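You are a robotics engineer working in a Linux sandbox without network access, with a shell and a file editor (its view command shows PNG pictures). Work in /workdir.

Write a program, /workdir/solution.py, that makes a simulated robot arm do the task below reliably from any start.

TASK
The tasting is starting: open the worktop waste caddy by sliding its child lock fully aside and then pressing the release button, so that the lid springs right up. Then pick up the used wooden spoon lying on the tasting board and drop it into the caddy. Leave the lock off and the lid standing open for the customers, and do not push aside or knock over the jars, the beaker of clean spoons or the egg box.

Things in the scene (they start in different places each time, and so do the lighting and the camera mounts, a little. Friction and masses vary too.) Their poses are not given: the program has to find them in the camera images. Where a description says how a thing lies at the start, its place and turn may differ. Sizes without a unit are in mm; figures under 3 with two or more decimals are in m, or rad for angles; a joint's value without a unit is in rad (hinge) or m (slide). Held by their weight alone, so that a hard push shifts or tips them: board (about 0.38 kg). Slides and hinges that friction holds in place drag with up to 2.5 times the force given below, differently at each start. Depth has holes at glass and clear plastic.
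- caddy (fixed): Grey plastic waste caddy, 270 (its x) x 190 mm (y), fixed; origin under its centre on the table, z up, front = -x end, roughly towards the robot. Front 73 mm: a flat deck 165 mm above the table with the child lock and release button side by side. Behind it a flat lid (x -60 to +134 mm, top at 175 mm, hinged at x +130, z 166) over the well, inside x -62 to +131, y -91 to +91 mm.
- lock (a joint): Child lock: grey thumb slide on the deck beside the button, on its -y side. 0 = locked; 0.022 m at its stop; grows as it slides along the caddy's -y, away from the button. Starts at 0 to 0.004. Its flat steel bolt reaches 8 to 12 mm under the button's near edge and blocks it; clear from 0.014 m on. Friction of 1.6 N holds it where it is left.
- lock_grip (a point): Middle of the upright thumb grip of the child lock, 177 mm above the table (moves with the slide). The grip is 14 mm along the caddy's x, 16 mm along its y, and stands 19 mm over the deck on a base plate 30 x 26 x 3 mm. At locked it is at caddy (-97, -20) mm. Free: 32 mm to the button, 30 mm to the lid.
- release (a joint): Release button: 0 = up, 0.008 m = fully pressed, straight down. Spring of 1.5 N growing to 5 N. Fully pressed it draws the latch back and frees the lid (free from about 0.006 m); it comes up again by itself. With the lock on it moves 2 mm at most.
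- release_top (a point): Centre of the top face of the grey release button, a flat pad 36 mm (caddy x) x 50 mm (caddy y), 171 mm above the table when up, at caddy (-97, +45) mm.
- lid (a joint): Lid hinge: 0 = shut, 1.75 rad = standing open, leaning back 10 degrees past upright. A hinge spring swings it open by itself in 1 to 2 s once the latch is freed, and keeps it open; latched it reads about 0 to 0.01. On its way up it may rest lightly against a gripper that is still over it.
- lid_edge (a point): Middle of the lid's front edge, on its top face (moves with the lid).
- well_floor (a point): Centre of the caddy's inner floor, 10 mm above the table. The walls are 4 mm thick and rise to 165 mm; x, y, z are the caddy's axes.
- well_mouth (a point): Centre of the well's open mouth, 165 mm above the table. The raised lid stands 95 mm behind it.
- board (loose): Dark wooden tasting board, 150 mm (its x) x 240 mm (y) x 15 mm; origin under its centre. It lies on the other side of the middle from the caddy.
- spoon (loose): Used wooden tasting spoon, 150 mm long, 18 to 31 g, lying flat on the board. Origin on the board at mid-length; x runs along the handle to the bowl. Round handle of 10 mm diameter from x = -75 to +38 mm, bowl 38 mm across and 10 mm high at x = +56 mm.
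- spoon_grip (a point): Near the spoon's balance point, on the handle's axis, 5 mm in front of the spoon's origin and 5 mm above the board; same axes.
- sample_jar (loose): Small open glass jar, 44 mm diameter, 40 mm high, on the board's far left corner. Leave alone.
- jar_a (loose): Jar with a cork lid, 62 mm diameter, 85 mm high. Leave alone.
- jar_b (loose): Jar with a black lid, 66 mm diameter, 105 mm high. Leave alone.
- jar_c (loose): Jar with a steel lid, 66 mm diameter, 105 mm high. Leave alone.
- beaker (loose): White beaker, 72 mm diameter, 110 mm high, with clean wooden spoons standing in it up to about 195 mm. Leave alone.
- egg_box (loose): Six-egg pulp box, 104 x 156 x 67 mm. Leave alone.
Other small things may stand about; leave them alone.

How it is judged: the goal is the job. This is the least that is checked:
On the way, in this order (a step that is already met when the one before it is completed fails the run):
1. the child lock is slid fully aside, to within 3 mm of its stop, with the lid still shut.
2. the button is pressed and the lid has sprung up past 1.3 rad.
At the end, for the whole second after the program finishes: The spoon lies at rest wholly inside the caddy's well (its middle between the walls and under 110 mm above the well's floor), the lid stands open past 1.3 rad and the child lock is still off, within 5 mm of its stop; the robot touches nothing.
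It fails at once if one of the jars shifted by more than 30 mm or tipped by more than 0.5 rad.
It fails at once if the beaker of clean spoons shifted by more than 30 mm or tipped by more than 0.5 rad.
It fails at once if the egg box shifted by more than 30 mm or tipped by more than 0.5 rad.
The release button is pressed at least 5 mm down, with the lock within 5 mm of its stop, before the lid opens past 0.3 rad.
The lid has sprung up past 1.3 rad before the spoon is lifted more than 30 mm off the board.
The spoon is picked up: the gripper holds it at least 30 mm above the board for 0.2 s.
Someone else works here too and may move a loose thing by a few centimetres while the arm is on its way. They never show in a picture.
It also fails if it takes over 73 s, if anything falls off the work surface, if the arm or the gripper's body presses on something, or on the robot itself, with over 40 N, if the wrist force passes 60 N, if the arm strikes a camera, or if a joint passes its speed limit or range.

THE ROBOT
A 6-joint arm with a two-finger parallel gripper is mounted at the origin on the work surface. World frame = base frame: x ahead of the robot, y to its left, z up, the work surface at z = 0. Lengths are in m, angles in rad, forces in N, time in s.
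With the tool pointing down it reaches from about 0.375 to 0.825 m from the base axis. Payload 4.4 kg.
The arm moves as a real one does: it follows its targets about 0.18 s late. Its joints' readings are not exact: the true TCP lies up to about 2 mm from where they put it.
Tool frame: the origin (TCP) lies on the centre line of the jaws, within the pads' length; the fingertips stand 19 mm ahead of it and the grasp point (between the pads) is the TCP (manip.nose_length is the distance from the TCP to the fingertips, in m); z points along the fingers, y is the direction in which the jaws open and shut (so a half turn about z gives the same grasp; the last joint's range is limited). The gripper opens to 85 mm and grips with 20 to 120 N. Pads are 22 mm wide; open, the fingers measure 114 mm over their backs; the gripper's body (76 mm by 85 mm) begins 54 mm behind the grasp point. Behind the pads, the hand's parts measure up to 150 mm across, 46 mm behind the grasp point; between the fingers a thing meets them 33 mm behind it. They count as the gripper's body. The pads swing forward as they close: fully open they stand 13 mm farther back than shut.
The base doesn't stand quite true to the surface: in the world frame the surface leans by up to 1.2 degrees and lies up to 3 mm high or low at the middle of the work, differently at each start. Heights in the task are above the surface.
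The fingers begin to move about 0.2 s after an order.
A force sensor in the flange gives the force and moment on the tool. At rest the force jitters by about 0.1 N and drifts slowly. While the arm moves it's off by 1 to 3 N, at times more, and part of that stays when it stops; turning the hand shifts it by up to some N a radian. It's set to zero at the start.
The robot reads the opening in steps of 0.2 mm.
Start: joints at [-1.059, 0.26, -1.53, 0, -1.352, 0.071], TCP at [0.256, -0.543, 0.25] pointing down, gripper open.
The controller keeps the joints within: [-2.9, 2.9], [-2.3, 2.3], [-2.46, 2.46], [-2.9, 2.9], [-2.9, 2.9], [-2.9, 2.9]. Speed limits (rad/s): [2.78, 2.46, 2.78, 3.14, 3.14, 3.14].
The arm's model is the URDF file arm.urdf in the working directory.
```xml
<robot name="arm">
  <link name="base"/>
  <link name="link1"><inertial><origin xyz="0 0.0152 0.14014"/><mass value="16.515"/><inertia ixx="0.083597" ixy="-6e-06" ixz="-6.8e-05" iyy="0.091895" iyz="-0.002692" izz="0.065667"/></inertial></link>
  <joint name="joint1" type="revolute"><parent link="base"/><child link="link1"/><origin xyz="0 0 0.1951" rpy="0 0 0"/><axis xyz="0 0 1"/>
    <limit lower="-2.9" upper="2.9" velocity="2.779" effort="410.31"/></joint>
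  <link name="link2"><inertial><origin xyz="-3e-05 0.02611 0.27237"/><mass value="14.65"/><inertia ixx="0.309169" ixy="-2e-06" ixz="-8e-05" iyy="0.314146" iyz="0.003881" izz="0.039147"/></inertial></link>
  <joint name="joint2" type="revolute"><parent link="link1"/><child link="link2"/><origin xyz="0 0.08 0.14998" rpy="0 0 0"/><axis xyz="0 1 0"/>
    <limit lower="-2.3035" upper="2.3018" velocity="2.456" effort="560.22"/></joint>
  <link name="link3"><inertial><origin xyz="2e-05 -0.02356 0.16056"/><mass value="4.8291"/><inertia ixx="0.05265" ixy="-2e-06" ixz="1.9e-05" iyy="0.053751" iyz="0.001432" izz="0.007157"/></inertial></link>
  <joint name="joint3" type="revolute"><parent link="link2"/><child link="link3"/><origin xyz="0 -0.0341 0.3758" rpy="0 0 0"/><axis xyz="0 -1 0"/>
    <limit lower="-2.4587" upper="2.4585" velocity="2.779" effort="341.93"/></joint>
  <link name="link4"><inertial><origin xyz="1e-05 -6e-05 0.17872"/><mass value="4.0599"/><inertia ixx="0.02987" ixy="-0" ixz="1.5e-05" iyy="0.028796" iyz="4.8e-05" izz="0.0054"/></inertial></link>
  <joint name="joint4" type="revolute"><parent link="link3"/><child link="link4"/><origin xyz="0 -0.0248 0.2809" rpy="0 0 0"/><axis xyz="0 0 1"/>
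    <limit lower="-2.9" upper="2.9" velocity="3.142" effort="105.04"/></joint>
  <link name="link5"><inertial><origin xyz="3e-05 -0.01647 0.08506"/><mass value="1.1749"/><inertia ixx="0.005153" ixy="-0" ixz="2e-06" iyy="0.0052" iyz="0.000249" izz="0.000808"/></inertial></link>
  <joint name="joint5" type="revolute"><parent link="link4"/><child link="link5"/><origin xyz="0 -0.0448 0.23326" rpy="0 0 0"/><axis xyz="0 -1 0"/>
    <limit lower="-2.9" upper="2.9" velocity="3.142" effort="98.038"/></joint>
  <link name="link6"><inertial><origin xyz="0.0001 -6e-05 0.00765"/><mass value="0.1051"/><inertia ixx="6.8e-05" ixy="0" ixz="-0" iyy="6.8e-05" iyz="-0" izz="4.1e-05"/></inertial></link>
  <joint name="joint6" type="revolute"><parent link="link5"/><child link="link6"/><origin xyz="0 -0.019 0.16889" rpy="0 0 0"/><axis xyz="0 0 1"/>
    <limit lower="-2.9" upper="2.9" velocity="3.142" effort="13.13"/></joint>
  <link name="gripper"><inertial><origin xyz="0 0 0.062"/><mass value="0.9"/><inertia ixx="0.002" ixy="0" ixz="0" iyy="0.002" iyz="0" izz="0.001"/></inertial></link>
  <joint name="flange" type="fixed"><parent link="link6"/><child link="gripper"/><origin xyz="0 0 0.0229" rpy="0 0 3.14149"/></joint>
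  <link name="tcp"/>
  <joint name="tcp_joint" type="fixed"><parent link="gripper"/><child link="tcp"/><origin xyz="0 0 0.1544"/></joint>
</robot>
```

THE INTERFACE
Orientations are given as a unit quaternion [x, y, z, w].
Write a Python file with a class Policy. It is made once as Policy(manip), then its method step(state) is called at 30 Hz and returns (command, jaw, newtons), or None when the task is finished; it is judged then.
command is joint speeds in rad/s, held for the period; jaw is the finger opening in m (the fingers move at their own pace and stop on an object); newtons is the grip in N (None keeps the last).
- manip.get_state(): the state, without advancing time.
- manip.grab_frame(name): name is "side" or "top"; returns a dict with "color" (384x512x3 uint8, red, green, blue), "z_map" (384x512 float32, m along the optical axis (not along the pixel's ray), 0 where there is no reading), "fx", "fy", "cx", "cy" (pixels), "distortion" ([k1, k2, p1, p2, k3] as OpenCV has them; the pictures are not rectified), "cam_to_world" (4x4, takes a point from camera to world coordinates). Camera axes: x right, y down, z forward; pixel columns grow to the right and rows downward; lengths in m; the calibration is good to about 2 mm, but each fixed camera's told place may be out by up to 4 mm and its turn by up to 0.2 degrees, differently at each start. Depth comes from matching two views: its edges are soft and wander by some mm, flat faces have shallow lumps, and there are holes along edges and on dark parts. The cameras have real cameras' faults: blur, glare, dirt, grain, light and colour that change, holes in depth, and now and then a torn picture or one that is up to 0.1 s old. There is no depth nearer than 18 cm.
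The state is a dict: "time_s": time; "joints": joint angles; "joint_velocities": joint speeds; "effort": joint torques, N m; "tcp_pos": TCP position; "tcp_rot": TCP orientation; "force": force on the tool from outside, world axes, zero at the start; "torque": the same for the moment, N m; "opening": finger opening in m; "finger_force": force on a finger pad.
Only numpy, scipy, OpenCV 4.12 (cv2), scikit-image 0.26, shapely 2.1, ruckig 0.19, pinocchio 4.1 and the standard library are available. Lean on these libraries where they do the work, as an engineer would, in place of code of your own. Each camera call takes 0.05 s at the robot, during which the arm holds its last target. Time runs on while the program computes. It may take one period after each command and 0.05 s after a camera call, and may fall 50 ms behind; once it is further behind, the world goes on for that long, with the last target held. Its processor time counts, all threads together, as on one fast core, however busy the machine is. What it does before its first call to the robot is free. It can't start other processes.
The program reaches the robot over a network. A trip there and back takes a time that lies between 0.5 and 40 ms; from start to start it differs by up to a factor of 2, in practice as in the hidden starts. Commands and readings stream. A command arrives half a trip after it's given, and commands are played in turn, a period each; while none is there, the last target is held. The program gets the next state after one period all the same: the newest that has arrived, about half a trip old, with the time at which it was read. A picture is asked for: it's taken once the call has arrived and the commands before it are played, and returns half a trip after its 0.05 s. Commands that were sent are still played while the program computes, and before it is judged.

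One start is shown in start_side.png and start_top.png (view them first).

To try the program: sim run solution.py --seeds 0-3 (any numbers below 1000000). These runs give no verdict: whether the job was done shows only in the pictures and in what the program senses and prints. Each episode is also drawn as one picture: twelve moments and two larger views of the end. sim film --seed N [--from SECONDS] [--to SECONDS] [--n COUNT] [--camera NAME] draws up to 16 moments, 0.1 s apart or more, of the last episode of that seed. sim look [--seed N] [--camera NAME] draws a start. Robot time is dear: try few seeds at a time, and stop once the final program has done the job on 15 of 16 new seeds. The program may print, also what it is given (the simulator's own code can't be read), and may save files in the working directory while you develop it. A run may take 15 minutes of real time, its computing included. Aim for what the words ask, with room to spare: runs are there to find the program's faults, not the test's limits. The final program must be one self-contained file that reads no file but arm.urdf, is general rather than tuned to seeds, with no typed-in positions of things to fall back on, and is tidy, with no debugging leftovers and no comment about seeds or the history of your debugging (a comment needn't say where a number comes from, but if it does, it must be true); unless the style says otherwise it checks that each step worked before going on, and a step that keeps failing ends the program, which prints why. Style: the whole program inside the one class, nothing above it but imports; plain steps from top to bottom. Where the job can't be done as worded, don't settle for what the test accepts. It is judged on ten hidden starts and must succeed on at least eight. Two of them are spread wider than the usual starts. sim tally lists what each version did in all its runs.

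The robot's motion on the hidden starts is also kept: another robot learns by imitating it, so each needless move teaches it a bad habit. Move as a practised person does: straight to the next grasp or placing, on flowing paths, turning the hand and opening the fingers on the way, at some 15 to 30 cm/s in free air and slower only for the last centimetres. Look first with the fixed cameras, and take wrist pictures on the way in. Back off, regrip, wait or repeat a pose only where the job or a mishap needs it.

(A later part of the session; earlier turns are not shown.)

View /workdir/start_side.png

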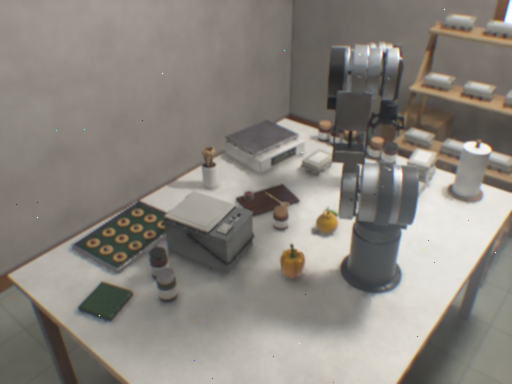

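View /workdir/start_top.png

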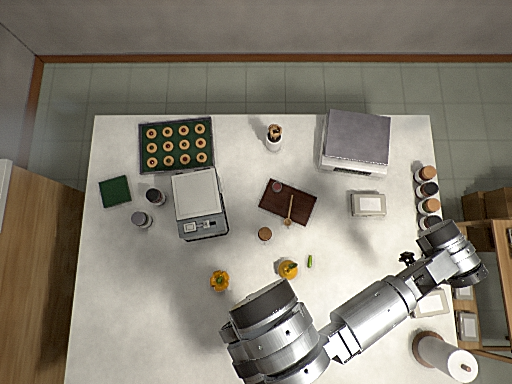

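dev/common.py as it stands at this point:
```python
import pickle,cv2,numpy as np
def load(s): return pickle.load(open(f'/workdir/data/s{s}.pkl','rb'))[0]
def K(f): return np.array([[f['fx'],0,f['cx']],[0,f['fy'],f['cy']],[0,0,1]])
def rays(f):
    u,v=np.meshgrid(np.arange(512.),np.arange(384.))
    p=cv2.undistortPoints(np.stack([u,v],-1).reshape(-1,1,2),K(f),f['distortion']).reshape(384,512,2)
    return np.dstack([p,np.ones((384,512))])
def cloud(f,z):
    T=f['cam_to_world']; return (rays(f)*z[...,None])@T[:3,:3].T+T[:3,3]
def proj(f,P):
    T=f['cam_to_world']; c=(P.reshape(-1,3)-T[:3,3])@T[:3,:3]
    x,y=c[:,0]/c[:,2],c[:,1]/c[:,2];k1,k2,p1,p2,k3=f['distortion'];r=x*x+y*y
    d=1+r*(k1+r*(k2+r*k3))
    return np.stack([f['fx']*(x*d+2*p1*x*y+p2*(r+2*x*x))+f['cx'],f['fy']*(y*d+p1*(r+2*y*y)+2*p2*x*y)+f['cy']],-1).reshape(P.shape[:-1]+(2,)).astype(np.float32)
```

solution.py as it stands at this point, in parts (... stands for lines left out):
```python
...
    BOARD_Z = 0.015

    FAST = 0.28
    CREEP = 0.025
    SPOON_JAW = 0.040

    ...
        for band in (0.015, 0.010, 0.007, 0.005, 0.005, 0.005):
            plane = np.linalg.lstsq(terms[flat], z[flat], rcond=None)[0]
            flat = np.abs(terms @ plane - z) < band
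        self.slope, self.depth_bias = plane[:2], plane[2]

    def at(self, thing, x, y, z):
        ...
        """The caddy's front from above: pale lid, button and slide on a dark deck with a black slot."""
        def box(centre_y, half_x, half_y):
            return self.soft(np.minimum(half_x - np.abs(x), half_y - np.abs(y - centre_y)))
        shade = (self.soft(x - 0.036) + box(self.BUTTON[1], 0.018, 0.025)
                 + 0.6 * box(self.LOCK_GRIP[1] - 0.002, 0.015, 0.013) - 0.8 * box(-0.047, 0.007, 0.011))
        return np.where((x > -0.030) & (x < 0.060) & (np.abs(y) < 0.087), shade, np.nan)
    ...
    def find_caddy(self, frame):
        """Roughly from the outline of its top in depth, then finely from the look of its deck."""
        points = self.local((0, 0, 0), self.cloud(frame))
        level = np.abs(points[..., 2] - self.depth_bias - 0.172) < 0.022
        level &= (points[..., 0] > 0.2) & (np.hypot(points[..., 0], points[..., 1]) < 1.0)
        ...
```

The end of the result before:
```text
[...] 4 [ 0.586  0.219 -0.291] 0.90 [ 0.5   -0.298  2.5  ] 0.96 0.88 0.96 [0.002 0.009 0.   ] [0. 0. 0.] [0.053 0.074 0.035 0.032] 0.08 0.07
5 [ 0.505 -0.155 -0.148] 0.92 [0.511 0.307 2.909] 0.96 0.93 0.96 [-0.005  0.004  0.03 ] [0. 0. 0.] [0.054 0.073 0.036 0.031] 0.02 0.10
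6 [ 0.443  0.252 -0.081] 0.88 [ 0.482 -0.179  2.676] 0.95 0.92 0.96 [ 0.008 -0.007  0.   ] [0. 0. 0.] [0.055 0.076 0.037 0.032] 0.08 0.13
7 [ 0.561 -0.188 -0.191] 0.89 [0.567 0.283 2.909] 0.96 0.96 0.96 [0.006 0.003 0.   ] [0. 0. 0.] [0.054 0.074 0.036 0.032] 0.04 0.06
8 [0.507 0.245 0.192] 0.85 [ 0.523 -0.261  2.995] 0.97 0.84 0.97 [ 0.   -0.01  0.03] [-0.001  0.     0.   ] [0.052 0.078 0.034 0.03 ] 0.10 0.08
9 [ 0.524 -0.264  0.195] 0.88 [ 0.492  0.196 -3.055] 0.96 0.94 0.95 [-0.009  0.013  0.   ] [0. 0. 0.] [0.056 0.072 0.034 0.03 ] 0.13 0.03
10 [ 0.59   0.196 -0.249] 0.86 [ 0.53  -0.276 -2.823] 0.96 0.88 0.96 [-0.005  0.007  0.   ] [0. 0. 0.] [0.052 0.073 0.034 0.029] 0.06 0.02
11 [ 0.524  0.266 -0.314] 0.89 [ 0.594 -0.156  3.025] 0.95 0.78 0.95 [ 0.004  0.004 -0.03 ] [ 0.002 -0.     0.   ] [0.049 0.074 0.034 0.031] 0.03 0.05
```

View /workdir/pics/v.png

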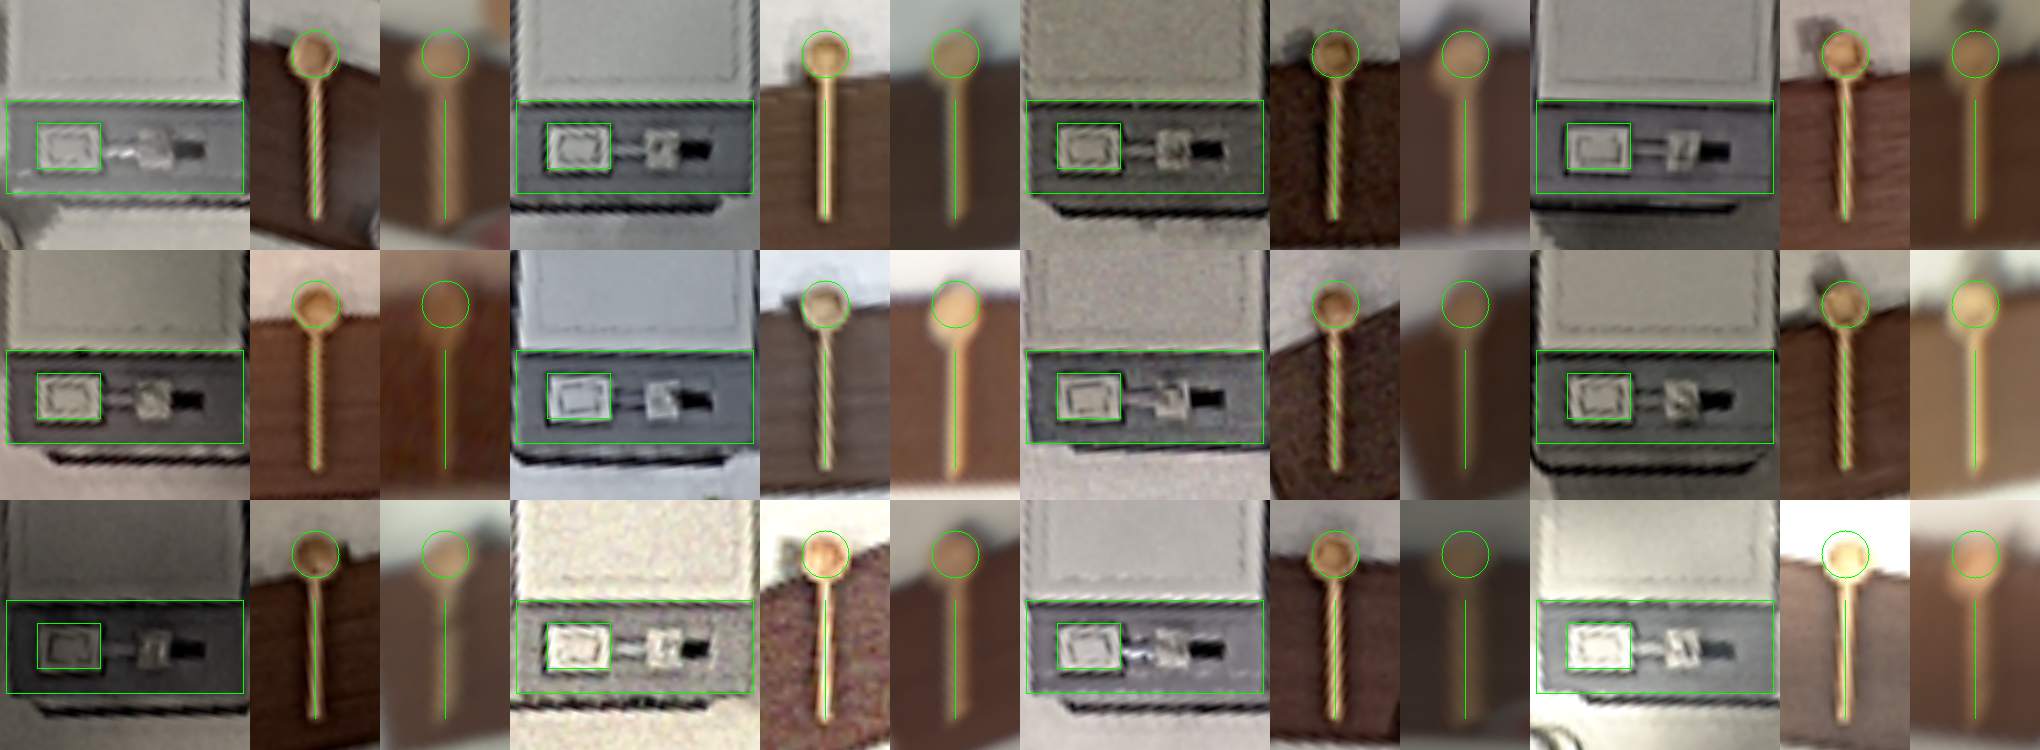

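```bash
cd /workdir; sed -i 's/self.soft(x - 0.036)/self.soft(x - 0.038)/' solution.py
cat > dev/wrap.py <<'E'


import pickle as _pk, time as _tm
np.set_printoptions(precision=4, suppress=True, linewidth=200)
_Base = Policy
class _Tap:
    def __init__(s, m, log): s.m = m; s.log = log; s.nose_length = m.nose_length
    def get_state(s): return s.m.get_state()
    def grab_frame(s, n):
        f = s.m.grab_frame(n); s.log.append((s.t, n, f)); return f
class Policy(_Base):
    def __init__(self, manip):
        self._rows, self._frames = [], []
        super().__init__(_Tap(manip, self._frames))
    def step(self, state):
        self.manip.t = state["time_s"]
        out = super().step(state)
        self._rows.append(dict(state, cmd=self.pose.copy(), hand=self.hand(), q=self.joints.copy(), jaw=self.jaw))
        if out is None:
            for n in ("top", "side"): self.manip.grab_frame(n)
            key = "%d" % (_tm.time() * 1e6)
            _pk.dump(dict(rows=self._rows, frames=self._frames, **{k: getattr(self, k, None) for k in ("caddy", "spoon", "slope", "middle", "depth_bias")}), open("data/log_%s.pkl" % key, "wb"))
            print("LOG", key)
        return out
E
cat > dev/go.sh <<'E'
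#!/bin/bash
cd /workdir; cat solution.py dev/wrap.py $2 > dev_run.py
sim run dev_run.py --seeds $1 | tee out.txt
python3 - <<'P'
import re,os
for b in re.split(r'(?m)^(?=seed \d+)',open('out.txt').read()):
    s=re.match(r'seed (\d+)',b); k=re.search(r'LOG (\d+)',b)
    if s and k: os.rename(f'data/log_{k[1]}.pkl',f'data/run{s[1]}.pkl')
P
E
chmod +x dev/go.sh; dev/go.sh 0
```

```text
seed 0: stopped at 7.60 s: the force at the wrist passed 60 N (7.6 s, 0.12 s of it while the program computed)
  peaks (forces smoothed over 0.04 s; joint_speed as a share of its limit): {'wrist_N': 60.79, 'joint_speed': 0.26}
  printed:
    [ 0.5609  0.2749 -0.3437] [ 0.5352 -0.1005 -2.7925] [-0.0132  0.0011  0.    ]
    lock True [-0.0963 -0.0258  0.1768]
    button True [-0.0916  0.0471  0.1665]
seed 0 drawn, picture: /workdir/pics/film_13_0.png
1 run
```

View /workdir/pics/film_13_0.png

```bash
cd /workdir; cat > dev/wrap.py <<'E'


import pickle as _pk, time as _tm
np.set_printoptions(precision=4, suppress=True, linewidth=200)
_Base = Policy
class _Tap:
    def __init__(s, m, log): s.m = m; s.log = log; s.nose_length = m.nose_length
    def get_state(s): return s.m.get_state()
    def grab_frame(s, n):
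        f = s.m.grab_frame(n); _pk.dump(("frame", (s.t, n, f)), s.log); return f
class Policy(_Base):
    def __init__(self, manip):
        key = "%d" % (_tm.time() * 1e6)
        print("LOG", key)
        self._log = open("data/log_%s.pkl" % key, "wb", buffering=0)
        super().__init__(_Tap(manip, self._log))
    def step(self, state):
        self.manip.t = state["time_s"]
        out = super().step(state)
        row = dict(state, cmd=self.pose.copy(), hand=self.hand(), q=self.joints.copy(), jaw=self.jaw, **{k: getattr(self, k, None) for k in ("caddy", "spoon", "slope", "middle", "depth_bias")})
        _pk.dump(("row", row), self._log)
        if out is None:
            for n in ("top", "side"): self.manip.grab_frame(n)
        return out
E
cat >> dev/common.py <<'E'
def run(s):
    f=open(f'/workdir/data/run{s}.pkl','rb'); o={'row':[],'frame':[]}
    while True:
        try: k,v=pickle.load(f)
        except Exception: return o['row'],o['frame']
        o[k].append(v)
E
cat > dev/trace.py <<'E'
import sys; sys.path.insert(0,'dev'); sys.path.insert(0,'.')
from common import *
from solution import Policy
np.set_printoptions(precision=1,suppress=True,linewidth=200,floatmode='fixed')
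rows,_=run(sys.argv[1]); a,b=map(float,sys.argv[2:4]); k=int(sys.argv[4]) if len(sys.argv)>4 else 1
p=Policy(None)
for r in rows[::k]:
    if a<=r['time_s']<=b:
        p.slope,p.middle=r['slope'],r['middle']; c=r[sys.argv[5] if len(sys.argv)>5 else 'caddy']
        R=np.array([[np.cos(c[2]),np.sin(c[2]),0],[-np.sin(c[2]),np.cos(c[2]),0],[0,0,1]])
        print('%.2f'%r['time_s'],p.local(c,r['cmd'][:3])*1000,p.local(c,r['hand'][:3])*1000,'F',R@r['force'],'op %.1f ff %.1f'%(r['opening']*1000,r['finger_force']))
E
sed -i 's/CREEP = 0.025/CREEP = 0.012/' solution.py; dev/go.sh 0; python3 dev/trace.py 0 0 4 6;  python3 dev/trace.py 0 4 12
```

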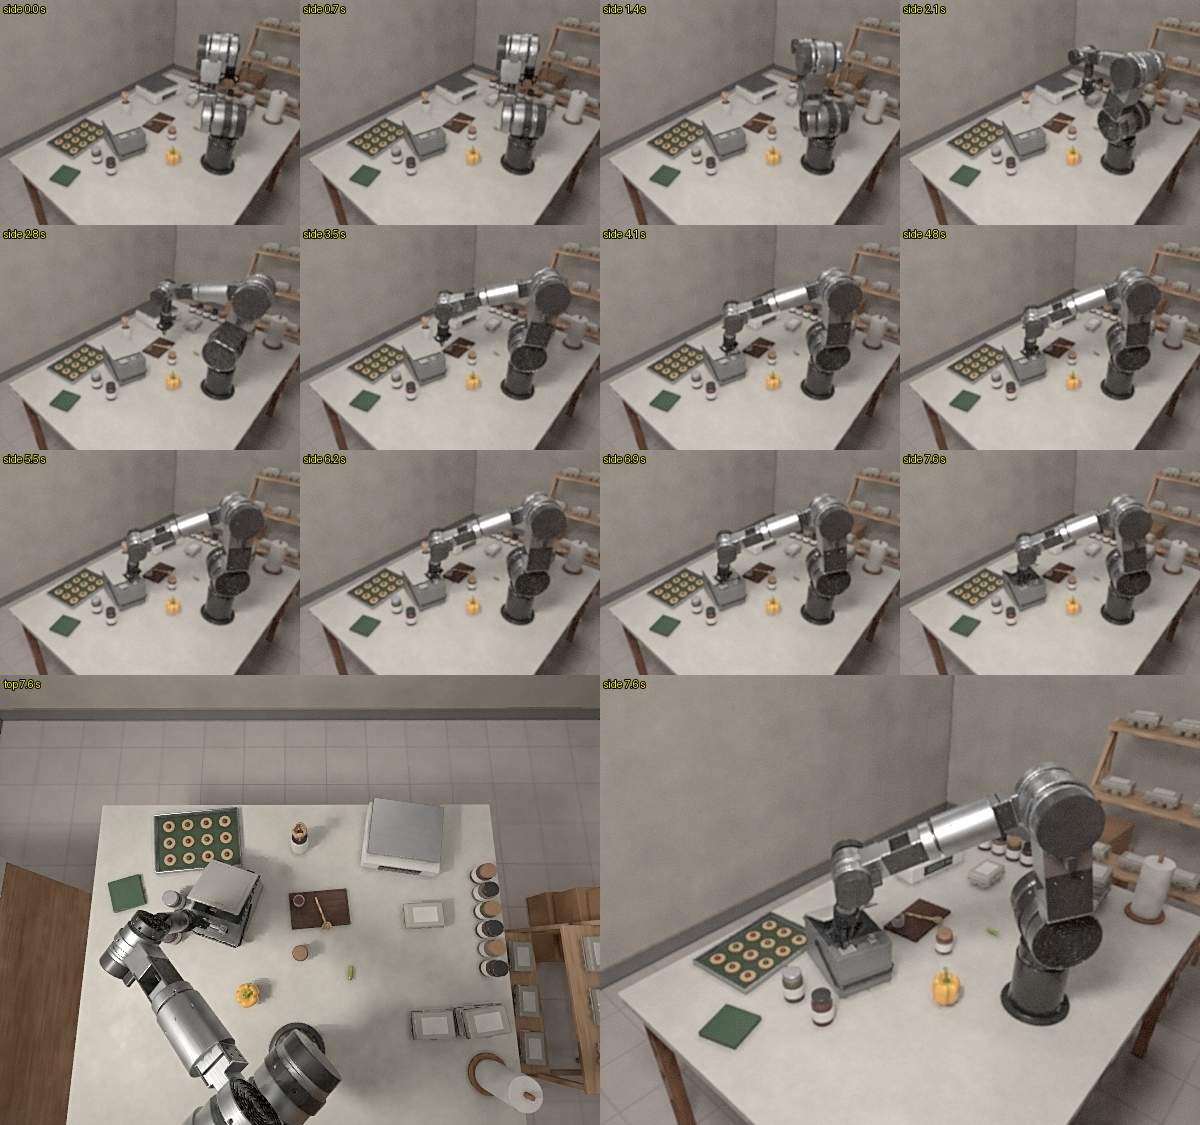

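```text
seed 0: stopped at 14.22 s: the force at the wrist passed 60 N (14.22 s, 0.12 s of it while the program computed)
  peaks (forces smoothed over 0.04 s; joint_speed as a share of its limit): {'wrist_N': 60.02, 'joint_speed': 0.35}
  printed:
    LOG 1799226537821225
    [ 0.5609  0.2749 -0.3437] [ 0.5352 -0.1005 -2.7925] [-0.0132  0.0011  0.    ]
    lock True [-0.0965 -0.0257  0.1768]
    button True [-0.0916  0.0456  0.1672]
    watch top [0. 0. 0.]
    lid 1.1028434161266456
    watch side [-0.0014 -0.0005  0.    ]
    board True [0.0038 0.0007 0.0174]
seed 0 drawn, picture: /workdir/pics/film_14_0.png
1 run
0.00 [ -12.5 -869.1  238.4] [ -12.5 -869.1  238.4] F [0.0 0.0 0.0] op 85.3 ff 0.0
0.53 [ -11.1 -857.4  238.1] [ -12.5 -869.1  238.4] F [-0.2  0.1  0.1] op 85.3 ff 0.0
0.73 [  -6.6 -815.2  237.0] [ -11.0 -858.0  236.4] F [-0.6 -1.6 -0.8] op 59.1 ff 0.0
0.93 [  -2.0 -759.2  235.6] [  -6.8 -815.3  235.1] F [-0.8 -1.2 -2.2] op 28.2 ff 0.0
1.13 [   1.1 -703.2  234.1] [  -1.4 -759.6  237.0] F [-0.5  1.1 -0.9] op 0.2 ff 0.0
1.33 [   2.6 -647.2  232.6] [   1.7 -703.5  235.9] F [-2.6 -0.5 -0.8] op 0.0 ff 0.0
1.53 [   2.6 -591.3  231.2] [   3.0 -647.4  234.1] F [-3.0 -0.0 -1.2] op 0.0 ff 0.0
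1.73 [   1.0 -535.5  229.7] [   2.8 -591.6  232.6] F [-0.4  1.0 -0.7] op 0.0 ff 0.0
1.93 [  -2.2 -479.7  228.2] [   1.1 -535.8  231.2] F [-0.5  0.2  0.3] op 0.0 ff 0.0
2.13 [  -6.9 -423.9  226.7] [  -2.3 -480.1  229.7] F [-2.4 -0.3  0.0] op 0.0 ff 0.0
2.33 [ -13.2 -368.2  225.2] [  -7.1 -424.5  228.2] F [-2.2  1.2 -0.8] op 0.0 ff 0.0
2.53 [ -21.0 -312.6  223.7] [ -13.6 -369.0  226.7] F [-5.3 -2.4 -0.4] op 0.0 ff 0.0
2.73 [ -30.4 -257.0  222.2] [ -22.9 -314.2  225.9] F [-1.6  0.1 -2.4] op 0.0 ff 0.0
2.93 [ -41.4 -201.5  220.7] [ -35.1 -261.1  221.1] F [-2.4 -0.0 -0.5] op 0.0 ff 0.0
3.13 [ -53.9 -146.1  219.2] [ -45.4 -206.0  219.9] F [-3.0 -1.8 -0.8] op 0.0 ff 0.0
3.33 [-68.0 -90.7 217.7] [ -57.8 -151.3  218.5] F [-2.2 -2.0 -1.8] op 0.0 ff 0.0
3.53 [-83.5 -36.0 216.2] [-71.6 -96.6 217.2] F [-2.3 -1.0 -3.0] op 0.0 ff 0.0
3.73 [-94.6   0.5 212.8] [-86.5 -43.1 215.6] F [-3.5 -1.4 -1.1] op 0.0 ff 0.0
3.93 [-97.0   8.0 197.6] [-96.2  -4.9 211.1] F [-5.1 -1.0 -1.7] op 0.0 ff 0.0
4.00 [-97.0   8.0 192.2] [-97.0   1.7 207.5] F [-5.0 -0.8 -0.8] op 0.0 ff 0.0
4.03 [-97.0   8.0 189.6] [-97.1   3.7 205.2] F [-4.5 -1.1 -0.1] op 0.0 ff 0.0
4.07 [-97.0   8.0 186.9] [-97.1   5.1 202.9] F [-3.9 -2.0 -0.4] op 0.0 ff 0.0
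4.10 [-97.0   8.0 184.2] [-96.8   6.4 201.0] F [-3.3 -2.5 -1.4] op 0.0 ff 0.0
4.13 [-97.0   8.0 181.7] [-96.2   7.7 199.5] F [-2.5 -3.7 -1.1] op 0.0 ff 0.0
4.17 [-97.0   8.0 179.4] [-95.5   9.1 198.3] F [-3.7 -2.4 -0.9] op 0.0 ff 0.0
4.20 [-97.0   8.0 177.7] [-94.9  10.1 196.9] F [-3.0 -1.8  0.0] op 0.0 ff 0.0
4.23 [-97.0   8.0 176.6] [-94.5  10.8 195.1] F [-2.6 -2.6 -0.2] op 0.0 ff 0.0
4.27 [-97.0   8.0 176.1] [-94.4  10.9 192.9] F [-2.6 -2.3 -0.6] op 0.0 ff 0.0
4.30 [-97.0   8.0 176.0] [-94.5  10.7 190.3] F [-2.8 -1.8 -1.0] op 0.0 ff 0.0
4.33 [-97.0   8.0 176.0] [-94.9  10.1 187.5] F [-4.2 -2.1 -1.1] op 0.0 ff 0.0
4.37 [-97.0   7.7 176.0] [-95.4   9.4 184.7] F [-4.4 -2.2 -1.9] op 0.0 ff 0.0
4.40 [-97.0   7.3 176.0] [-95.9   8.6 182.1] F [-4.5 -2.0 -1.5] op 0.0 ff 0.0
4.43 [-97.0   6.9 176.0] [-96.3   7.9 180.0] F [-4.0 -1.5 -1.3] op 0.0 ff 0.0
4.47 [-97.0   6.5 176.0] [-96.6   7.5 178.4] F [-3.4 -1.6 -1.6] op 0.0 ff 0.0
4.50 [-97.0   6.1 176.0] [-96.8   7.3 177.3] F [-3.2 -2.1 -1.1] op 0.0 ff 0.0
4.53 [-97.0   5.7 176.0] [-96.8   7.2 176.7] F [-3.5 -1.9 -1.1] op 0.0 ff 0.0
4.57 [-97.0   5.3 176.0] [-96.8   7.2 176.4] F [-3.2 -2.0 -0.8] op 0.0 ff 0.0
4.60 [-97.0   4.9 176.0] [-96.8   7.3 176.3] F [-3.3 -1.8 -0.5] op 0.0 ff 0.0
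4.63 [-97.0   4.5 176.0] [-96.8   7.2 176.1] F [-3.6 -1.7 -0.4] op 0.0 ff 0.0
4.67 [-97.0   4.1 176.0] [-96.9   7.0 175.9] F [-3.6 -2.5 -1.2] op 0.0 ff 0.0
4.70 [-97.0   3.7 176.0] [-97.0   6.7 175.5] F [-3.8 -2.0 -0.3] op 0.0 ff 0.0
4.73 [-97.0   3.3 176.0] [-97.3   6.3 175.0] F [-3.2 -2.1 -0.4] op 0.0 ff 0.0
4.77 [-97.0   2.9 176.0] [-97.5   5.8 174.4] F [-3.7 -2.7 -1.2] op 0.0 ff 0.0
4.80 [-97.0   2.5 176.0] [-97.7   5.3 173.9] F [-3.7 -2.0 -1.6] op 0.0 ff 0.0
4.83 [-97.0   2.1 176.0] [-98.0   4.8 173.6] F [-3.4 -2.0 -1.4] op 0.0 ff 0.0
4.87 [-97.0   1.7 176.0] [-98.2   4.4 173.5] F [-3.5 -2.4 -1.1] op 0.0 ff 0.0
4.90 [-97.0   1.3 176.0] [-98.3   4.1 173.6] F [-3.3 -1.9 -1.4] op 0.0 ff 0.0
4.93 [-97.0   0.9 176.0] [-98.5   3.9 173.9] F [-3.4 -1.1 -1.5] op 0.0 ff 0.0
4.97 [-97.0   0.5 176.0] [-98.6   3.7 174.4] F [-3.6 -1.9 -1.2] op 0.0 ff 0.0
5.00 [-97.0   0.1 176.0] [-98.6   3.6 174.9] F [-3.6 -2.2 -1.5] op 0.0 ff 0.0
5.03 [-97.0  -0.3 176.0] [-98.7   3.5 175.4] F [-3.4 -2.0 -1.3] op 0.0 ff 0.0
5.07 [-97.0  -0.7 176.0] [-98.7   3.3 176.0] F [-3.2 -2.2 -1.5] op 0.0 ff 0.0
5.10 [-97.0  -1.1 176.0] [-98.5   3.0 176.4] F [-4.1 -2.1 -1.4] op 0.0 ff 0.0
5.13 [-97.0  -1.5 176.0] [-98.3   2.6 176.8] F [-4.1 -2.5 -1.6] op 0.0 ff 0.0
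5.17 [-97.0  -1.9 176.0] [-98.0   2.1 177.0] F [-3.9 -3.4 -1.1] op 0.0 ff 0.0
5.20 [-97.0  -2.3 176.0] [-97.8   1.6 177.2] F [-3.9 -2.8 -1.2] op 0.0 ff 0.0
5.23 [-97.0  -2.7 176.0] [-97.6   1.0 177.2] F [-3.3 -2.4 -0.6] op 0.0 ff 0.0
5.27 [-97.0  -3.1 176.0] [-97.4   0.4 177.2] F [-2.9 -2.5 -0.7] op 0.0 ff 0.0
5.30 [-97.0  -3.5 176.0] [-97.2  -0.1 177.1] F [-3.0 -1.6 -1.5] op 0.0 ff 0.0
5.33 [-97.0  -3.9 176.0] [-97.1  -0.7 176.9] F [-3.7 -1.7 -1.7] op 0.0 ff 0.0
5.37 [-97.0  -4.3 176.0] [-97.0  -1.3 176.7] F [-3.6 -1.6 -0.8] op 0.0 ff 0.0
5.40 [-97.0  -4.7 176.0] [-96.9  -1.8 176.6] F [-3.9 -1.4 -1.7] op 0.0 ff 0.0
5.43 [-97.0  -5.1 176.0] [-96.9  -2.3 176.4] F [-3.4 -2.1 -1.3] op 0.0 ff 0.0
5.47 [-97.0  -5.5 176.0] [-96.8  -2.8 176.3] F [-3.8 -1.9 -0.9] op 0.0 ff 0.0
5.50 [-97.0  -5.9 176.0] [-96.8  -3.2 176.3] F [-3.7 -2.3 -1.5] op 0.0 ff 0.0
5.53 [-97.0  -6.3 176.0] [-96.8  -3.6 176.3] F [-3.1 -2.2 -1.4] op 0.0 ff 0.0
5.57 [-97.0  -6.7 176.0] [-96.8  -4.0 176.3] F [-3.5 -2.3 -1.0] op 0.0 ff 0.0
5.60 [-97.0  -7.1 176.0] [-96.7  -4.4 176.3] F [-3.9 -2.1 -1.1] op 0.0 ff 0.0
5.63 [-97.0  -7.5 176.0] [-96.7  -4.8 176.4] F [-4.1 -1.8 -1.2] op 0.0 ff 0.0
5.67 [-97.0  -7.9 176.0] [-96.7  -5.2 176.5] F [-3.1 -1.7 -0.7] op 0.0 ff 0.0
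5.70 [-97.0  -8.3 176.0] [-96.7  -5.6 176.5] F [-3.6 -2.2 -1.4] op 0.0 ff 0.0
5.73 [-97.0  -8.7 176.0] [-96.6  -5.9 176.6] F [-2.6 -2.1 -0.3] op 0.0 ff 0.0
5.77 [-97.0  -9.1 176.0] [-96.6  -6.3 176.7] F [-3.2 -1.8 -1.3] op 0.0 ff 0.0
5.80 [-97.0  -9.5 176.0] [-96.6  -6.7 176.7] F [-3.7  0.3 -1.8] op -0.0 ff 1.0
5.83 [-97.0  -9.9 176.0] [-96.6  -6.9 176.8] F [-4.2  1.8 -2.6] op -0.0 ff 1.6
5.87 [-97.0 -10.3 176.0] [-96.5  -7.2 176.8] F [-4.0  1.8 -2.4] op -0.0 ff 1.6
5.90 [-97.0 -10.7 176.0] [-96.6  -7.6 176.8] F [-3.8  1.0 -2.4] op -0.0 ff 1.6
5.93 [-97.0 -11.1 176.0] [-96.6  -8.0 176.8] F [-3.3  1.8 -2.7] op -0.0 ff 1.6
5.97 [-97.0 -11.5 176.0] [-96.6  -8.5 176.8] F [-3.1  1.1 -1.8] op -0.0 ff 1.6
6.00 [-97.0 -11.9 176.0] [-96.6  -8.9 176.8] F [-3.0  2.2 -1.9] op -0.0 ff 1.6
6.03 [-97.0 -12.3 176.0] [-96.6  -9.4 176.7] F [-3.5  1.9 -2.0] op -0.0 ff 1.6
6.07 [-97.0 -12.7 176.0] [-96.6  -9.9 176.7] F [-3.6  2.1 -1.5] op -0.0 ff 1.6
6.10 [-97.0 -13.1 176.0] [-96.6 -10.3 176.7] F [-3.8  2.5 -1.8] op -0.0 ff 1.6
6.13 [-97.0 -13.5 176.0] [-96.6 -10.8 176.7] F [-3.9  1.4 -2.0] op -0.0 ff 1.6
6.17 [-97.0 -13.9 176.0] [-96.6 -11.2 176.7] F [-3.8  1.7 -1.3] op -0.0 ff 1.6
6.20 [-97.0 -14.3 176.0] [-96.6 -11.7 176.7] F [-3.1  1.7 -1.4] op -0.0 ff 1.6
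6.23 [-97.0 -14.7 176.0] [-96.6 -12.1 176.7] F [-3.5  0.5 -1.7] op -0.0 ff 1.6
6.27 [-97.0 -15.1 176.0] [-96.5 -12.2 176.7] F [-4.4  1.0 -2.0] op -0.0 ff 1.6
6.30 [-97.0 -15.5 176.0] [-96.5 -12.6 176.7] F [-5.0  1.4 -1.7] op -0.0 ff 1.6
6.33 [-97.0 -15.9 176.0] [-96.5 -13.0 176.7] F [-4.6  1.5 -1.4] op -0.0 ff 1.6
6.37 [-97.0 -16.3 176.0] [-96.5 -13.4 176.7] F [-4.3  1.5 -1.4] op -0.0 ff 1.6
6.40 [-97.0 -16.7 176.0] [-96.5 -13.9 176.7] F [-4.1  1.4 -1.5] op -0.0 ff 1.6
6.43 [-97.0 -17.1 176.0] [-96.5 -14.3 176.7] F [-4.3  1.3 -1.3] op -0.0 ff 1.6
6.47 [-97.0 -17.5 176.0] [-96.5 -14.8 176.7] F [-4.6  1.3 -1.1] op -0.0 ff 1.6
6.50 [-97.0 -17.9 176.0] [-96.5 -15.2 176.7] F [-4.5  1.4 -1.2] op -0.0 ff 1.6
6.53 [-97.0 -18.3 176.0] [-96.5 -15.7 176.7] F [-4.2  0.9 -1.2] op -0.0 ff 1.6
6.57 [-97.0 -18.7 176.0] [-96.5 -16.1 176.7] F [-4.4  0.8 -1.8] op -0.0 ff 1.6
6.60 [-97.0 -19.1 176.0] [-96.5 -16.6 176.7] F [-4.1  1.2 -1.3] op -0.0 ff 1.6
6.63 [-97.0 -19.5 176.0] [-96.5 -17.0 176.7] F [-4.4  1.7 -1.3] op -0.0 ff 1.6
6.67 [-97.0 -19.9 176.0] [-96.5 -17.4 176.7] F [-4.0  1.4 -1.5] op -0.0 ff 1.6
6.70 [-97.0 -20.3 176.0] [-96.4 -17.5 176.7] F [-4.9  2.3 -1.3] op -0.0 ff 1.6
6.73 [-97.0 -20.7 176.0] [-96.4 -17.8 176.7] F [-5.4  1.8 -1.2] op -0.0 ff 1.6
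6.77 [-97.0 -21.1 176.0] [-96.4 -18.3 176.7] F [-5.6  1.4 -1.7] op -0.0 ff 1.6
6.80 [-97.0 -21.5 176.0] [-96.4 -18.7 176.7] F [-5.9  1.5 -1.3] op -0.0 ff 1.6
6.83 [-97.0 -21.9 176.0] [-96.4 -19.2 176.7] F [-5.5  1.5 -1.5] op -0.0 ff 1.6
6.87 [-97.0 -22.3 176.0] [-96.4 -19.6 176.7] F [-5.6  2.0 -1.4] op -0.0 ff 1.6
6.90 [-97.0 -22.7 176.0] [-96.4 -20.0 176.7] F [-5.4  1.5 -0.3] op -0.0 ff 1.6
6.93 [-97.0 -23.1 176.0] [-96.4 -20.5 176.7] F [-5.1  1.9 -1.0] op -0.0 ff 1.6
6.97 [-97.0 -23.5 176.0] [-96.4 -20.9 176.7] F [-5.3  1.2 -1.4] op -0.0 ff 1.6
7.00 [-97.0 -23.9 176.0] [-96.4 -21.4 176.7] F [-5.3  1.8 -1.8] op -0.0 ff 1.6
7.03 [-97.0 -24.3 176.0] [-96.4 -21.8 176.7] F [-4.3  0.8 -2.1] op -0.0 ff 1.6
7.07 [-97.0 -24.7 176.0] [-96.4 -22.2 176.7] F [-5.1  1.3 -1.7] op -0.0 ff 1.6
7.10 [-97.0 -25.1 176.0] [-96.4 -22.7 176.7] F [-5.1  2.0 -1.4] op -0.0 ff 1.6
7.13 [-97.0 -25.5 176.0] [-96.3 -22.9 176.7] F [-6.1  1.7 -1.3] op -0.0 ff 1.6
7.17 [-97.0 -25.9 176.0] [-96.3 -23.1 176.7] F [-6.3  2.2 -0.8] op -0.0 ff 1.6
7.20 [-97.0 -26.3 176.0] [-96.3 -23.5 176.7] F [-5.7  2.2 -1.4] op -0.0 ff 1.6
7.23 [-97.0 -26.7 176.0] [-96.5 -23.9 176.7] F [-3.7  2.5 -1.0] op -0.0 ff 1.6
7.27 [-97.0 -27.1 176.0] [-96.6 -24.3 176.7] F [-3.5  2.1 -1.0] op -0.0 ff 1.6
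7.30 [-97.0 -27.5 176.0] [-96.5 -24.7 176.7] F [-2.8  1.4 -1.5] op -0.0 ff 1.6
7.33 [-97.0 -27.9 176.0] [-96.5 -25.1 176.7] F [-3.2  1.2 -1.9] op -0.0 ff 1.6
7.37 [-97.0 -28.3 176.0] [-96.5 -25.5 176.7] F [-3.4  4.9 -2.1] op -0.0 ff 3.3
7.40 [-97.0 -28.7 176.0] [-96.4 -25.6 176.8] F [-4.6  6.0 -2.4] op -0.0 ff 3.9
7.43 [-97.0 -25.6 176.0] [-96.5 -25.7 176.8] F [-3.8  7.1 -2.7] op -0.0 ff 4.4
7.47 [-97.0 -25.4 176.1] [-96.6 -25.8 176.8] F [-2.1  8.9 -3.0] op -0.0 ff 5.4
7.50 [-96.9 -24.7 176.5] [-96.5 -25.9 176.9] F [-2.2 10.6 -4.1] op -0.0 ff 6.2
7.53 [-96.8 -23.3 177.1] [-96.6 -25.9 177.0] F [-1.9 11.1 -6.5] op -0.0 ff 6.1
7.57 [-96.7 -21.1 178.1] [-96.6 -25.9 177.0] F [-1.7 10.5 -7.3] op -0.0 ff 5.7
7.60 [-96.5 -18.0 179.5] [-96.6 -25.9 177.0] F [-1.7 10.4 -7.3] op -0.0 ff 5.7
7.63 [-96.2 -14.1 181.0] [-96.6 -25.9 177.0] F [-1.7 10.6 -7.2] op -0.0 ff 5.8
7.67 [-95.9  -9.6 182.5] [-96.6 -25.9 177.0] F [-1.8 10.7 -7.6] op -0.0 ff 5.8
7.70 [-95.5  -4.8 183.9] [-96.5 -25.7 177.0] F [-3.8  7.0 -7.7] op -0.0 ff 4.1
7.73 [-95.2   0.2 185.0] [-96.0 -24.9 177.5] F [-3.7 -1.7 -1.6] op -0.0 ff 0.0
7.77 [-94.8   5.1 185.9] [-95.6 -23.5 178.4] F [-3.4 -2.0 -1.8] op -0.0 ff 0.0
7.80 [-94.5  10.1 186.5] [-95.3 -21.5 179.8] F [-3.5 -2.5 -1.6] op 0.0 ff 0.0
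7.83 [-94.1  15.1 186.9] [-94.9 -18.2 181.7] F [-3.7 -2.5 -0.9] op 0.0 ff 0.0
7.87 [-93.8  20.0 186.9] [-94.2 -13.5 183.9] F [-3.4 -2.3 -0.2] op 0.0 ff 0.0
7.90 [-93.4  25.0 186.7] [-93.5  -8.0 185.9] F [-3.8 -0.9  0.1] op 0.0 ff 0.0
7.93 [-93.1  29.7 186.2] [-92.8  -2.4 187.4] F [-4.2 -0.2  0.1] op 0.0 ff 0.0
7.97 [-92.8  34.1 185.6] [-92.2   3.2 188.5] F [-3.5 -2.1 -0.2] op 0.0 ff 0.0
8.00 [-92.5  37.9 184.8] [-91.8   8.4 188.9] F [-4.4 -2.4 -0.4] op 0.0 ff 0.0
8.03 [-92.3  40.8 184.1] [-91.4  13.5 188.8] F [-3.1 -2.4 -1.2] op 0.0 ff 0.0
8.07 [-92.2  42.9 183.6] [-91.2  18.3 188.4] F [-4.6 -1.4 -0.7] op 0.0 ff 0.0
8.10 [-92.1  44.1 183.0] [-91.0  22.9 187.6] F [-3.3 -1.4 -0.3] op 0.0 ff 0.0
8.13 [-92.0  44.8 182.4] [-90.8  27.1 186.6] F [-3.7 -2.4 -1.2] op 0.0 ff 0.0
8.17 [-92.0  45.0 181.9] [-90.7  31.0 185.4] F [-4.5 -2.3 -0.7] op 0.0 ff 0.0
8.20 [-92.0  45.0 181.5] [-90.7  34.2 184.2] F [-4.3 -1.7 -0.4] op 0.0 ff 0.0
8.23 [-92.0  45.0 181.1] [-90.7  37.0 183.0] F [-3.7 -2.1 -0.0] op 0.0 ff 0.0
8.27 [-92.0  45.0 180.7] [-90.9  39.3 181.9] F [-3.5 -1.4 -1.2] op 0.0 ff 0.0
8.30 [-92.0  45.0 180.3] [-91.1  41.1 180.9] F [-3.0 -1.7 -0.9] op 0.0 ff 0.0
8.33 [-92.0  45.0 179.9] [-91.3  42.2 180.1] F [-2.8 -3.0 -0.2] op 0.0 ff 0.0
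8.37 [-92.0  45.0 179.5] [-91.6  42.9 179.5] F [-3.2 -2.7 -1.4] op 0.0 ff 0.0
8.40 [-92.0  45.0 179.1] [-91.9  43.2 179.3] F [-3.8 -2.3 -0.9] op 0.0 ff 0.0
8.43 [-92.0  45.0 178.7] [-92.1  43.4 179.3] F [-3.8 -2.5 -0.4] op 0.0 ff 0.0
8.47 [-92.0  45.0 178.3] [-92.3  43.5 179.3] F [-3.8 -2.4 -0.8] op 0.0 ff 0.0
8.50 [-92.0  45.0 177.9] [-92.4  43.6 179.3] F [-3.2 -1.8 -1.0] op 0.0 ff 0.0
8.53 [-92.0  45.0 177.5] [-92.5  43.7 179.3] F [-3.4 -1.7 -0.9] op 0.0 ff 0.0
8.57 [-92.0  45.0 177.1] [-92.6  43.8 179.3] F [-3.3 -1.8 -0.9] op 0.0 ff 0.0
8.60 [-92.0  45.0 176.7] [-92.7  43.8 179.3] F [-3.3 -2.2 -1.0] op 0.0 ff 0.0
8.63 [-92.0  45.0 176.3] [-92.7  43.9 179.3] F [-3.3 -2.4 -1.4] op 0.0 ff 0.0
8.67 [-92.0  45.0 175.9] [-92.8  43.9 179.3] F [-3.5 -2.5 -1.1] op 0.0 ff 0.0
8.70 [-92.0  45.0 175.5] [-92.8  43.9 179.3] F [-3.4 -2.1 -1.0] op 0.0 ff 0.0
8.73 [-92.0  45.0 175.1] [-92.9  44.0 179.3] F [-3.1 -2.0 -0.8] op 0.0 ff 0.0
8.77 [-92.0  45.0 174.7] [-92.8  44.4 179.3] F [-2.8 -2.2 -1.4] op 0.0 ff 0.0
8.80 [-92.0  45.0 174.3] [-92.6  45.0 179.3] F [-3.1 -1.8 -1.2] op 0.0 ff 0.0
8.83 [-92.0  45.0 173.9] [-92.4  45.6 179.3] F [-3.8 -1.9 -1.3] op 0.0 ff 0.0
8.87 [-92.0  45.0 173.5] [-92.3  46.0 179.4] F [-4.1 -1.9 -1.3] op 0.0 ff 0.0
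8.90 [-92.0  45.0 173.1] [-92.0  46.4 179.5] F [-3.7 -2.4 -1.3] op 0.0 ff 0.0
8.93 [-92.0  45.0 172.7] [-91.6  46.6 179.5] F [-4.3 -2.5 -0.9] op 0.0 ff 0.0
8.97 [-92.0  45.0 172.3] [-91.4  46.9 179.4] F [-3.8 -3.2 -0.4] op 0.0 ff 0.0
9.00 [-92.0  45.0 171.9] [-91.2  47.2 179.1] F [-3.8 -2.9 -0.4] op 0.0 ff 0.0
9.03 [-92.0  45.0 171.5] [-91.1  47.4 178.7] F [-3.6 -3.2 -0.3] op 0.0 ff 0.0
9.07 [-92.0  45.0 171.1] [-91.0  47.6 178.1] F [-4.1 -3.3 -0.9] op 0.0 ff 0.0
9.10 [-92.0  45.0 170.7] [-90.9  47.7 177.6] F [-4.1 -2.5 -1.2] op 0.0 ff 0.0
9.13 [-92.0  45.0 170.3] [-90.9  47.8 177.0] F [-3.7 -2.3 -0.7] op 0.0 ff 0.0
9.17 [-92.0  45.0 169.9] [-90.8  47.9 176.3] F [-3.4 -1.9 -0.8] op 0.0 ff 0.0
9.20 [-92.0  45.0 169.5] [-90.8  47.7 175.5] F [-2.8 -1.8  1.3] op -0.0 ff 1.0
9.23 [-92.0  45.0 169.1] [-90.9  47.6 174.6] F [-3.4 -0.1  1.3] op -0.0 ff 1.1
9.27 [-92.0  45.0 168.7] [-91.0  47.3 173.7] F [-2.3  0.7  2.5] op -0.0 ff 1.3
9.30 [-92.0  45.0 168.3] [-91.1  47.0 172.8] F [-2.2  0.4  2.0] op -0.0 ff 1.5
9.33 [-92.0  45.0 167.9] [-91.3  46.6 172.0] F [-1.9  1.3  2.2] op -0.0 ff 1.6
9.37 [-92.0  45.0 167.5] [-91.4  46.3 171.3] F [-1.5  1.7  2.2] op -0.0 ff 1.8
9.40 [-92.0  45.0 167.1] [-91.5  46.1 170.7] F [-2.1  1.2  2.8] op -0.0 ff 1.9
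9.43 [-92.0  45.0 166.7] [-91.5  46.0 170.3] F [-2.3  1.0  2.7] op -0.0 ff 1.9
9.47 [-92.0  45.0 166.3] [-91.7  45.7 169.8] F [-3.0 -2.4 -1.3] op 0.0 ff 0.0
9.50 [-92.0  45.0 165.9] [-91.8  45.5 169.4] F [-1.9  1.0  2.8] op -0.0 ff 2.1
9.53 [-92.0  45.0 165.5] [-91.7  45.6 169.0] F [-1.4 -1.2  2.7] op 0.0 ff 2.1
9.57 [-92.0  45.0 165.1] [-91.8  45.6 168.6] F [-1.5 -1.4  3.4] op 0.0 ff 2.2
9.60 [-92.0  45.0 164.7] [-91.8  45.6 168.2] F [-0.8 -1.5  4.1] op 0.0 ff 2.3
9.63 [-92.0  45.0 164.3] [-91.8  45.6 167.8] F [-0.6 -1.7  3.8] op 0.0 ff 2.3
9.67 [-92.0  45.0 163.9] [-91.7  45.6 167.5] F [-3.6 -2.0  5.9] op -0.0 ff 3.3
9.70 [-92.0  45.0 167.2] [-91.6  45.6 167.2] F [-7.0 -1.9 16.1] op -0.0 ff 8.5
9.73 [-92.0  45.0 167.2] [-91.5  45.7 167.0] F [-9.9 -3.1 24.5] op 0.0 ff 12.8
9.77 [-92.0  45.0 167.2] [-91.5  45.7 166.9] F [-12.3  -3.8  29.2] op 0.0 ff 15.0
9.80 [-92.0  45.0 167.2] [-91.5  45.7 166.9] F [-12.1  -3.6  29.5] op 0.0 ff 15.2
9.94 [-92.1  45.0 167.5] [-91.5  45.7 166.9] F [-11.8  -3.7  29.6] op 0.0 ff 15.3
9.97 [-92.3  45.0 168.1] [-91.5  45.7 166.9] F [-12.1  -3.9  29.8] op 0.0 ff 15.3
10.01 [-92.6  45.0 169.5] [-91.5  45.7 166.9] F [-11.9  -3.9  29.9] op 0.0 ff 15.3
10.04 [-93.2  45.0 171.6] [-91.5  45.7 166.9] F [-12.2  -3.9  29.9] op 0.0 ff 15.3
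10.07 [-93.9  45.0 174.6] [-91.5  45.7 166.9] F [-12.2  -4.0  30.1] op 0.0 ff 15.3
10.11 [-94.9  45.0 178.5] [-91.6  45.7 166.9] F [-10.0  -4.9  29.9] op 0.0 ff 15.2
10.14 [-96.1  45.0 183.1] [-91.7  45.8 166.9] F [-5.2 -6.8 29.2] op 0.0 ff 15.0
10.18 [-97.5  45.0 188.2] [-91.7  45.8 166.9] F [-1.0 -7.4 27.4] op 0.0 ff 14.2
10.21 [-98.9  45.0 193.7] [-92.0  45.5 167.2] F [ 6.0  3.2 16.6] op -0.0 ff 9.0
10.24 [-100.3   45.0  199.2] [-92.7  44.8 167.6] F [-0.5  3.0  4.3] op -0.0 ff 2.6
10.28 [-101.7   45.0  204.6] [-93.9  43.2 168.5] F [-0.8  0.1  2.9] op 0.0 ff 2.1
10.31 [-102.9   44.7  209.7] [-95.4  41.4 170.0] F [-1.1 -0.7  1.5] op 0.0 ff 1.7
10.34 [-103.8   44.1  214.2] [-96.8  40.0 172.4] F [-2.2 -1.4 -0.9] op 0.0 ff 1.1
10.38 [-104.1   42.9  217.9] [-98.3  39.0 176.1] F [-3.2 -2.0 -2.7] op 0.0 ff 0.1
10.41 [-103.9   40.9  220.8] [-99.5  38.5 181.1] F [-4.9 -2.2 -1.8] op 0.0 ff 0.0
10.44 [-103.0   38.1  222.7] [-100.4   38.9  187.2] F [-4.8 -0.9 -1.8] op 0.0 ff 0.0
10.47 [-101.5   34.5  223.9] [-101.3   39.9  194.0] F [-3.0 -1.4 -1.0] op 0.0 ff 0.0
10.51 [-99.5  30.2 224.4] [-102.0   41.2  201.1] F [-3.4 -2.5 -0.4] op 3.5 ff 0.0
10.54 [-97.0  25.0 224.5] [-102.3   42.1  208.0] F [-1.6 -2.0  0.3] op 8.3 ff 0.0
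10.57 [-94.0  19.0 224.4] [-102.6   42.7  214.2] F [-3.9 -1.9  0.6] op 13.3 ff 0.0
10.61 [-90.6  12.3 224.2] [-102.8   42.6  219.3] F [-3.2 -2.3 -0.5] op 18.3 ff 0.0
10.64 [-86.9   4.9 224.0] [-102.2   41.9  224.0] F [-2.9 -3.3 -0.4] op 23.4 ff 0.0
10.68 [-82.9  -3.1 223.8] [-100.7   40.6  228.0] F [-4.1 -1.5  0.9] op 28.4 ff 0.0
10.71 [-78.8 -11.3 223.6] [-98.4  37.9 230.9] F [-3.8 -1.8  1.5] op 33.2 ff 0.0
10.74 [-74.6 -19.7 223.4] [-95.8  33.7 232.7] F [-3.1 -1.3  0.5] op 38.2 ff 0.0
10.78 [-70.4 -28.0 223.2] [-93.0  27.8 233.3] F [-5.0 -2.7  0.8] op 39.8 ff 0.0
10.81 [-66.3 -36.3 223.0] [-90.0  20.6 233.1] F [-4.4 -3.3 -0.1] op 40.0 ff 0.0
10.84 [-62.1 -44.7 222.8] [-86.7  12.5 232.4] F [-4.1 -2.7 -2.2] op 40.0 ff 0.0
10.88 [-57.9 -53.0 222.6] [-83.3   3.8 231.6] F [-4.4 -3.0 -1.4] op 40.0 ff 0.0
10.91 [-53.7 -61.4 222.4] [-79.8  -5.2 230.7] F [-2.1 -2.9 -1.4] op 40.0 ff 0.0
10.94 [-49.5 -69.7 222.2] [-75.9 -13.9 230.2] F [-2.9 -3.1 -1.8] op 40.0 ff 0.0
10.97 [-45.4 -78.0 222.0] [-71.7 -22.3 229.9] F [-3.5 -3.1 -0.8] op 40.0 ff 0.0
11.01 [-41.2 -86.4 221.8] [-67.4 -30.7 229.8] F [-3.7 -3.1 -1.1] op 40.0 ff 0.0
11.04 [-37.0 -94.7 221.6] [-63.1 -39.1 229.9] F [-2.8 -3.4 -0.0] op 40.0 ff 0.0
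11.07 [ -32.8 -103.1  221.4] [-58.8 -47.5 230.1] F [-4.4 -2.5 -2.8] op 40.0 ff 0.0
11.11 [ -28.6 -111.4  221.2] [-54.5 -55.7 230.3] F [-3.7 -4.1 -1.8] op 40.0 ff 0.0
11.14 [ -24.5 -119.8  221.0] [-50.1 -64.0 230.4] F [-6.0 -3.4 -0.2] op 40.0 ff 0.0
11.18 [ -20.3 -128.1  220.8] [-45.7 -72.2 230.5] F [-6.4 -2.8 -1.1] op 40.0 ff 0.0
11.21 [ -16.1 -136.4  220.6] [-41.2 -80.3 230.5] F [-5.6 -1.5 -1.8] op 40.0 ff 0.0
11.24 [ -11.9 -144.8  220.4] [-36.7 -88.4 230.4] F [-5.0 -2.4 -1.0] op 40.0 ff 0.0
11.28 [  -7.8 -153.1  220.2] [-32.2 -96.4 230.3] F [-5.6 -3.5 -0.2] op 40.0 ff 0.0
11.31 [  -3.6 -161.5  220.0] [ -27.5 -104.4  230.1] F [-4.0 -4.3 -0.4] op 40.0 ff 0.0
11.34 [   0.6 -169.8  219.8] [ -22.9 -112.4  229.9] F [-5.4 -2.6 -1.3] op 40.0 ff 0.0
11.38 [   4.8 -178.2  219.6] [ -18.1 -120.3  229.7] F [-4.0 -4.1 -0.7] op 40.0 ff 0.0
11.41 [   9.0 -186.5  219.4] [ -13.4 -128.4  229.5] F [-2.7 -4.4 -2.9] op 40.0 ff 0.0
11.44 [  13.1 -194.8  219.2] [  -9.2 -136.9  229.2] F [-4.1 -4.9 -3.0] op 40.0 ff 0.0
11.47 [  17.3 -203.2  219.0] [  -5.0 -145.4  228.9] F [-3.9 -3.3 -4.0] op 40.0 ff 0.0
11.51 [  21.5 -211.5  218.7] [  -0.7 -153.9  228.6] F [-3.9 -3.1 -2.7] op 40.0 ff 0.0
11.54 [  25.7 -219.9  218.5] [   3.4 -162.5  228.2] F [-3.4 -4.5 -2.6] op 40.0 ff 0.0
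11.57 [  29.9 -228.2  218.3] [   7.3 -171.2  227.9] F [-4.0 -3.4 -0.2] op 40.0 ff 0.0
11.61 [  34.0 -236.5  218.1] [  11.0 -180.0  227.6] F [-5.2 -4.6 -0.4] op 40.0 ff 0.0
11.64 [  38.2 -244.9  217.9] [  14.5 -189.0  227.0] F [-4.0 -4.7  2.3] op 40.0 ff 0.0
11.68 [  42.4 -253.2  217.7] [  17.9 -197.9  226.3] F [-4.3 -5.6  0.4] op 40.0 ff 0.0
11.71 [  46.6 -261.6  217.5] [  21.5 -206.7  225.7] F [-4.5 -4.7 -0.3] op 40.0 ff 0.0
11.74 [  50.8 -269.9  217.3] [  25.3 -215.4  225.4] F [-3.1 -6.6 -0.6] op 40.0 ff 0.0
11.78 [  54.9 -278.3  217.1] [  29.3 -223.8  225.2] F [-4.4 -5.0  0.1] op 40.0 ff 0.0
11.81 [  59.1 -286.6  216.9] [  33.5 -232.1  225.1] F [-5.5 -5.3 -0.1] op 40.0 ff 0.0
11.84 [  63.3 -294.9  216.7] [  37.9 -240.4  225.0] F [-4.9 -5.9 -0.1] op 40.0 ff 0.0
11.88 [  67.5 -303.3  216.5] [  42.2 -248.7  224.9] F [-4.8 -6.0 -0.5] op 40.0 ff 0.0
11.91 [  71.6 -311.6  216.0] [  46.6 -257.0  224.8] F [-3.4 -3.9  0.6] op 40.0 ff 0.0
11.94 [  75.7 -319.8  215.1] [  50.9 -265.3  224.6] F [-3.0 -4.5 -0.9] op 40.0 ff 0.0
11.97 [  79.6 -327.6  213.5] [  55.2 -273.6  224.3] F [-3.7 -5.6 -0.9] op 40.0 ff 0.0
```

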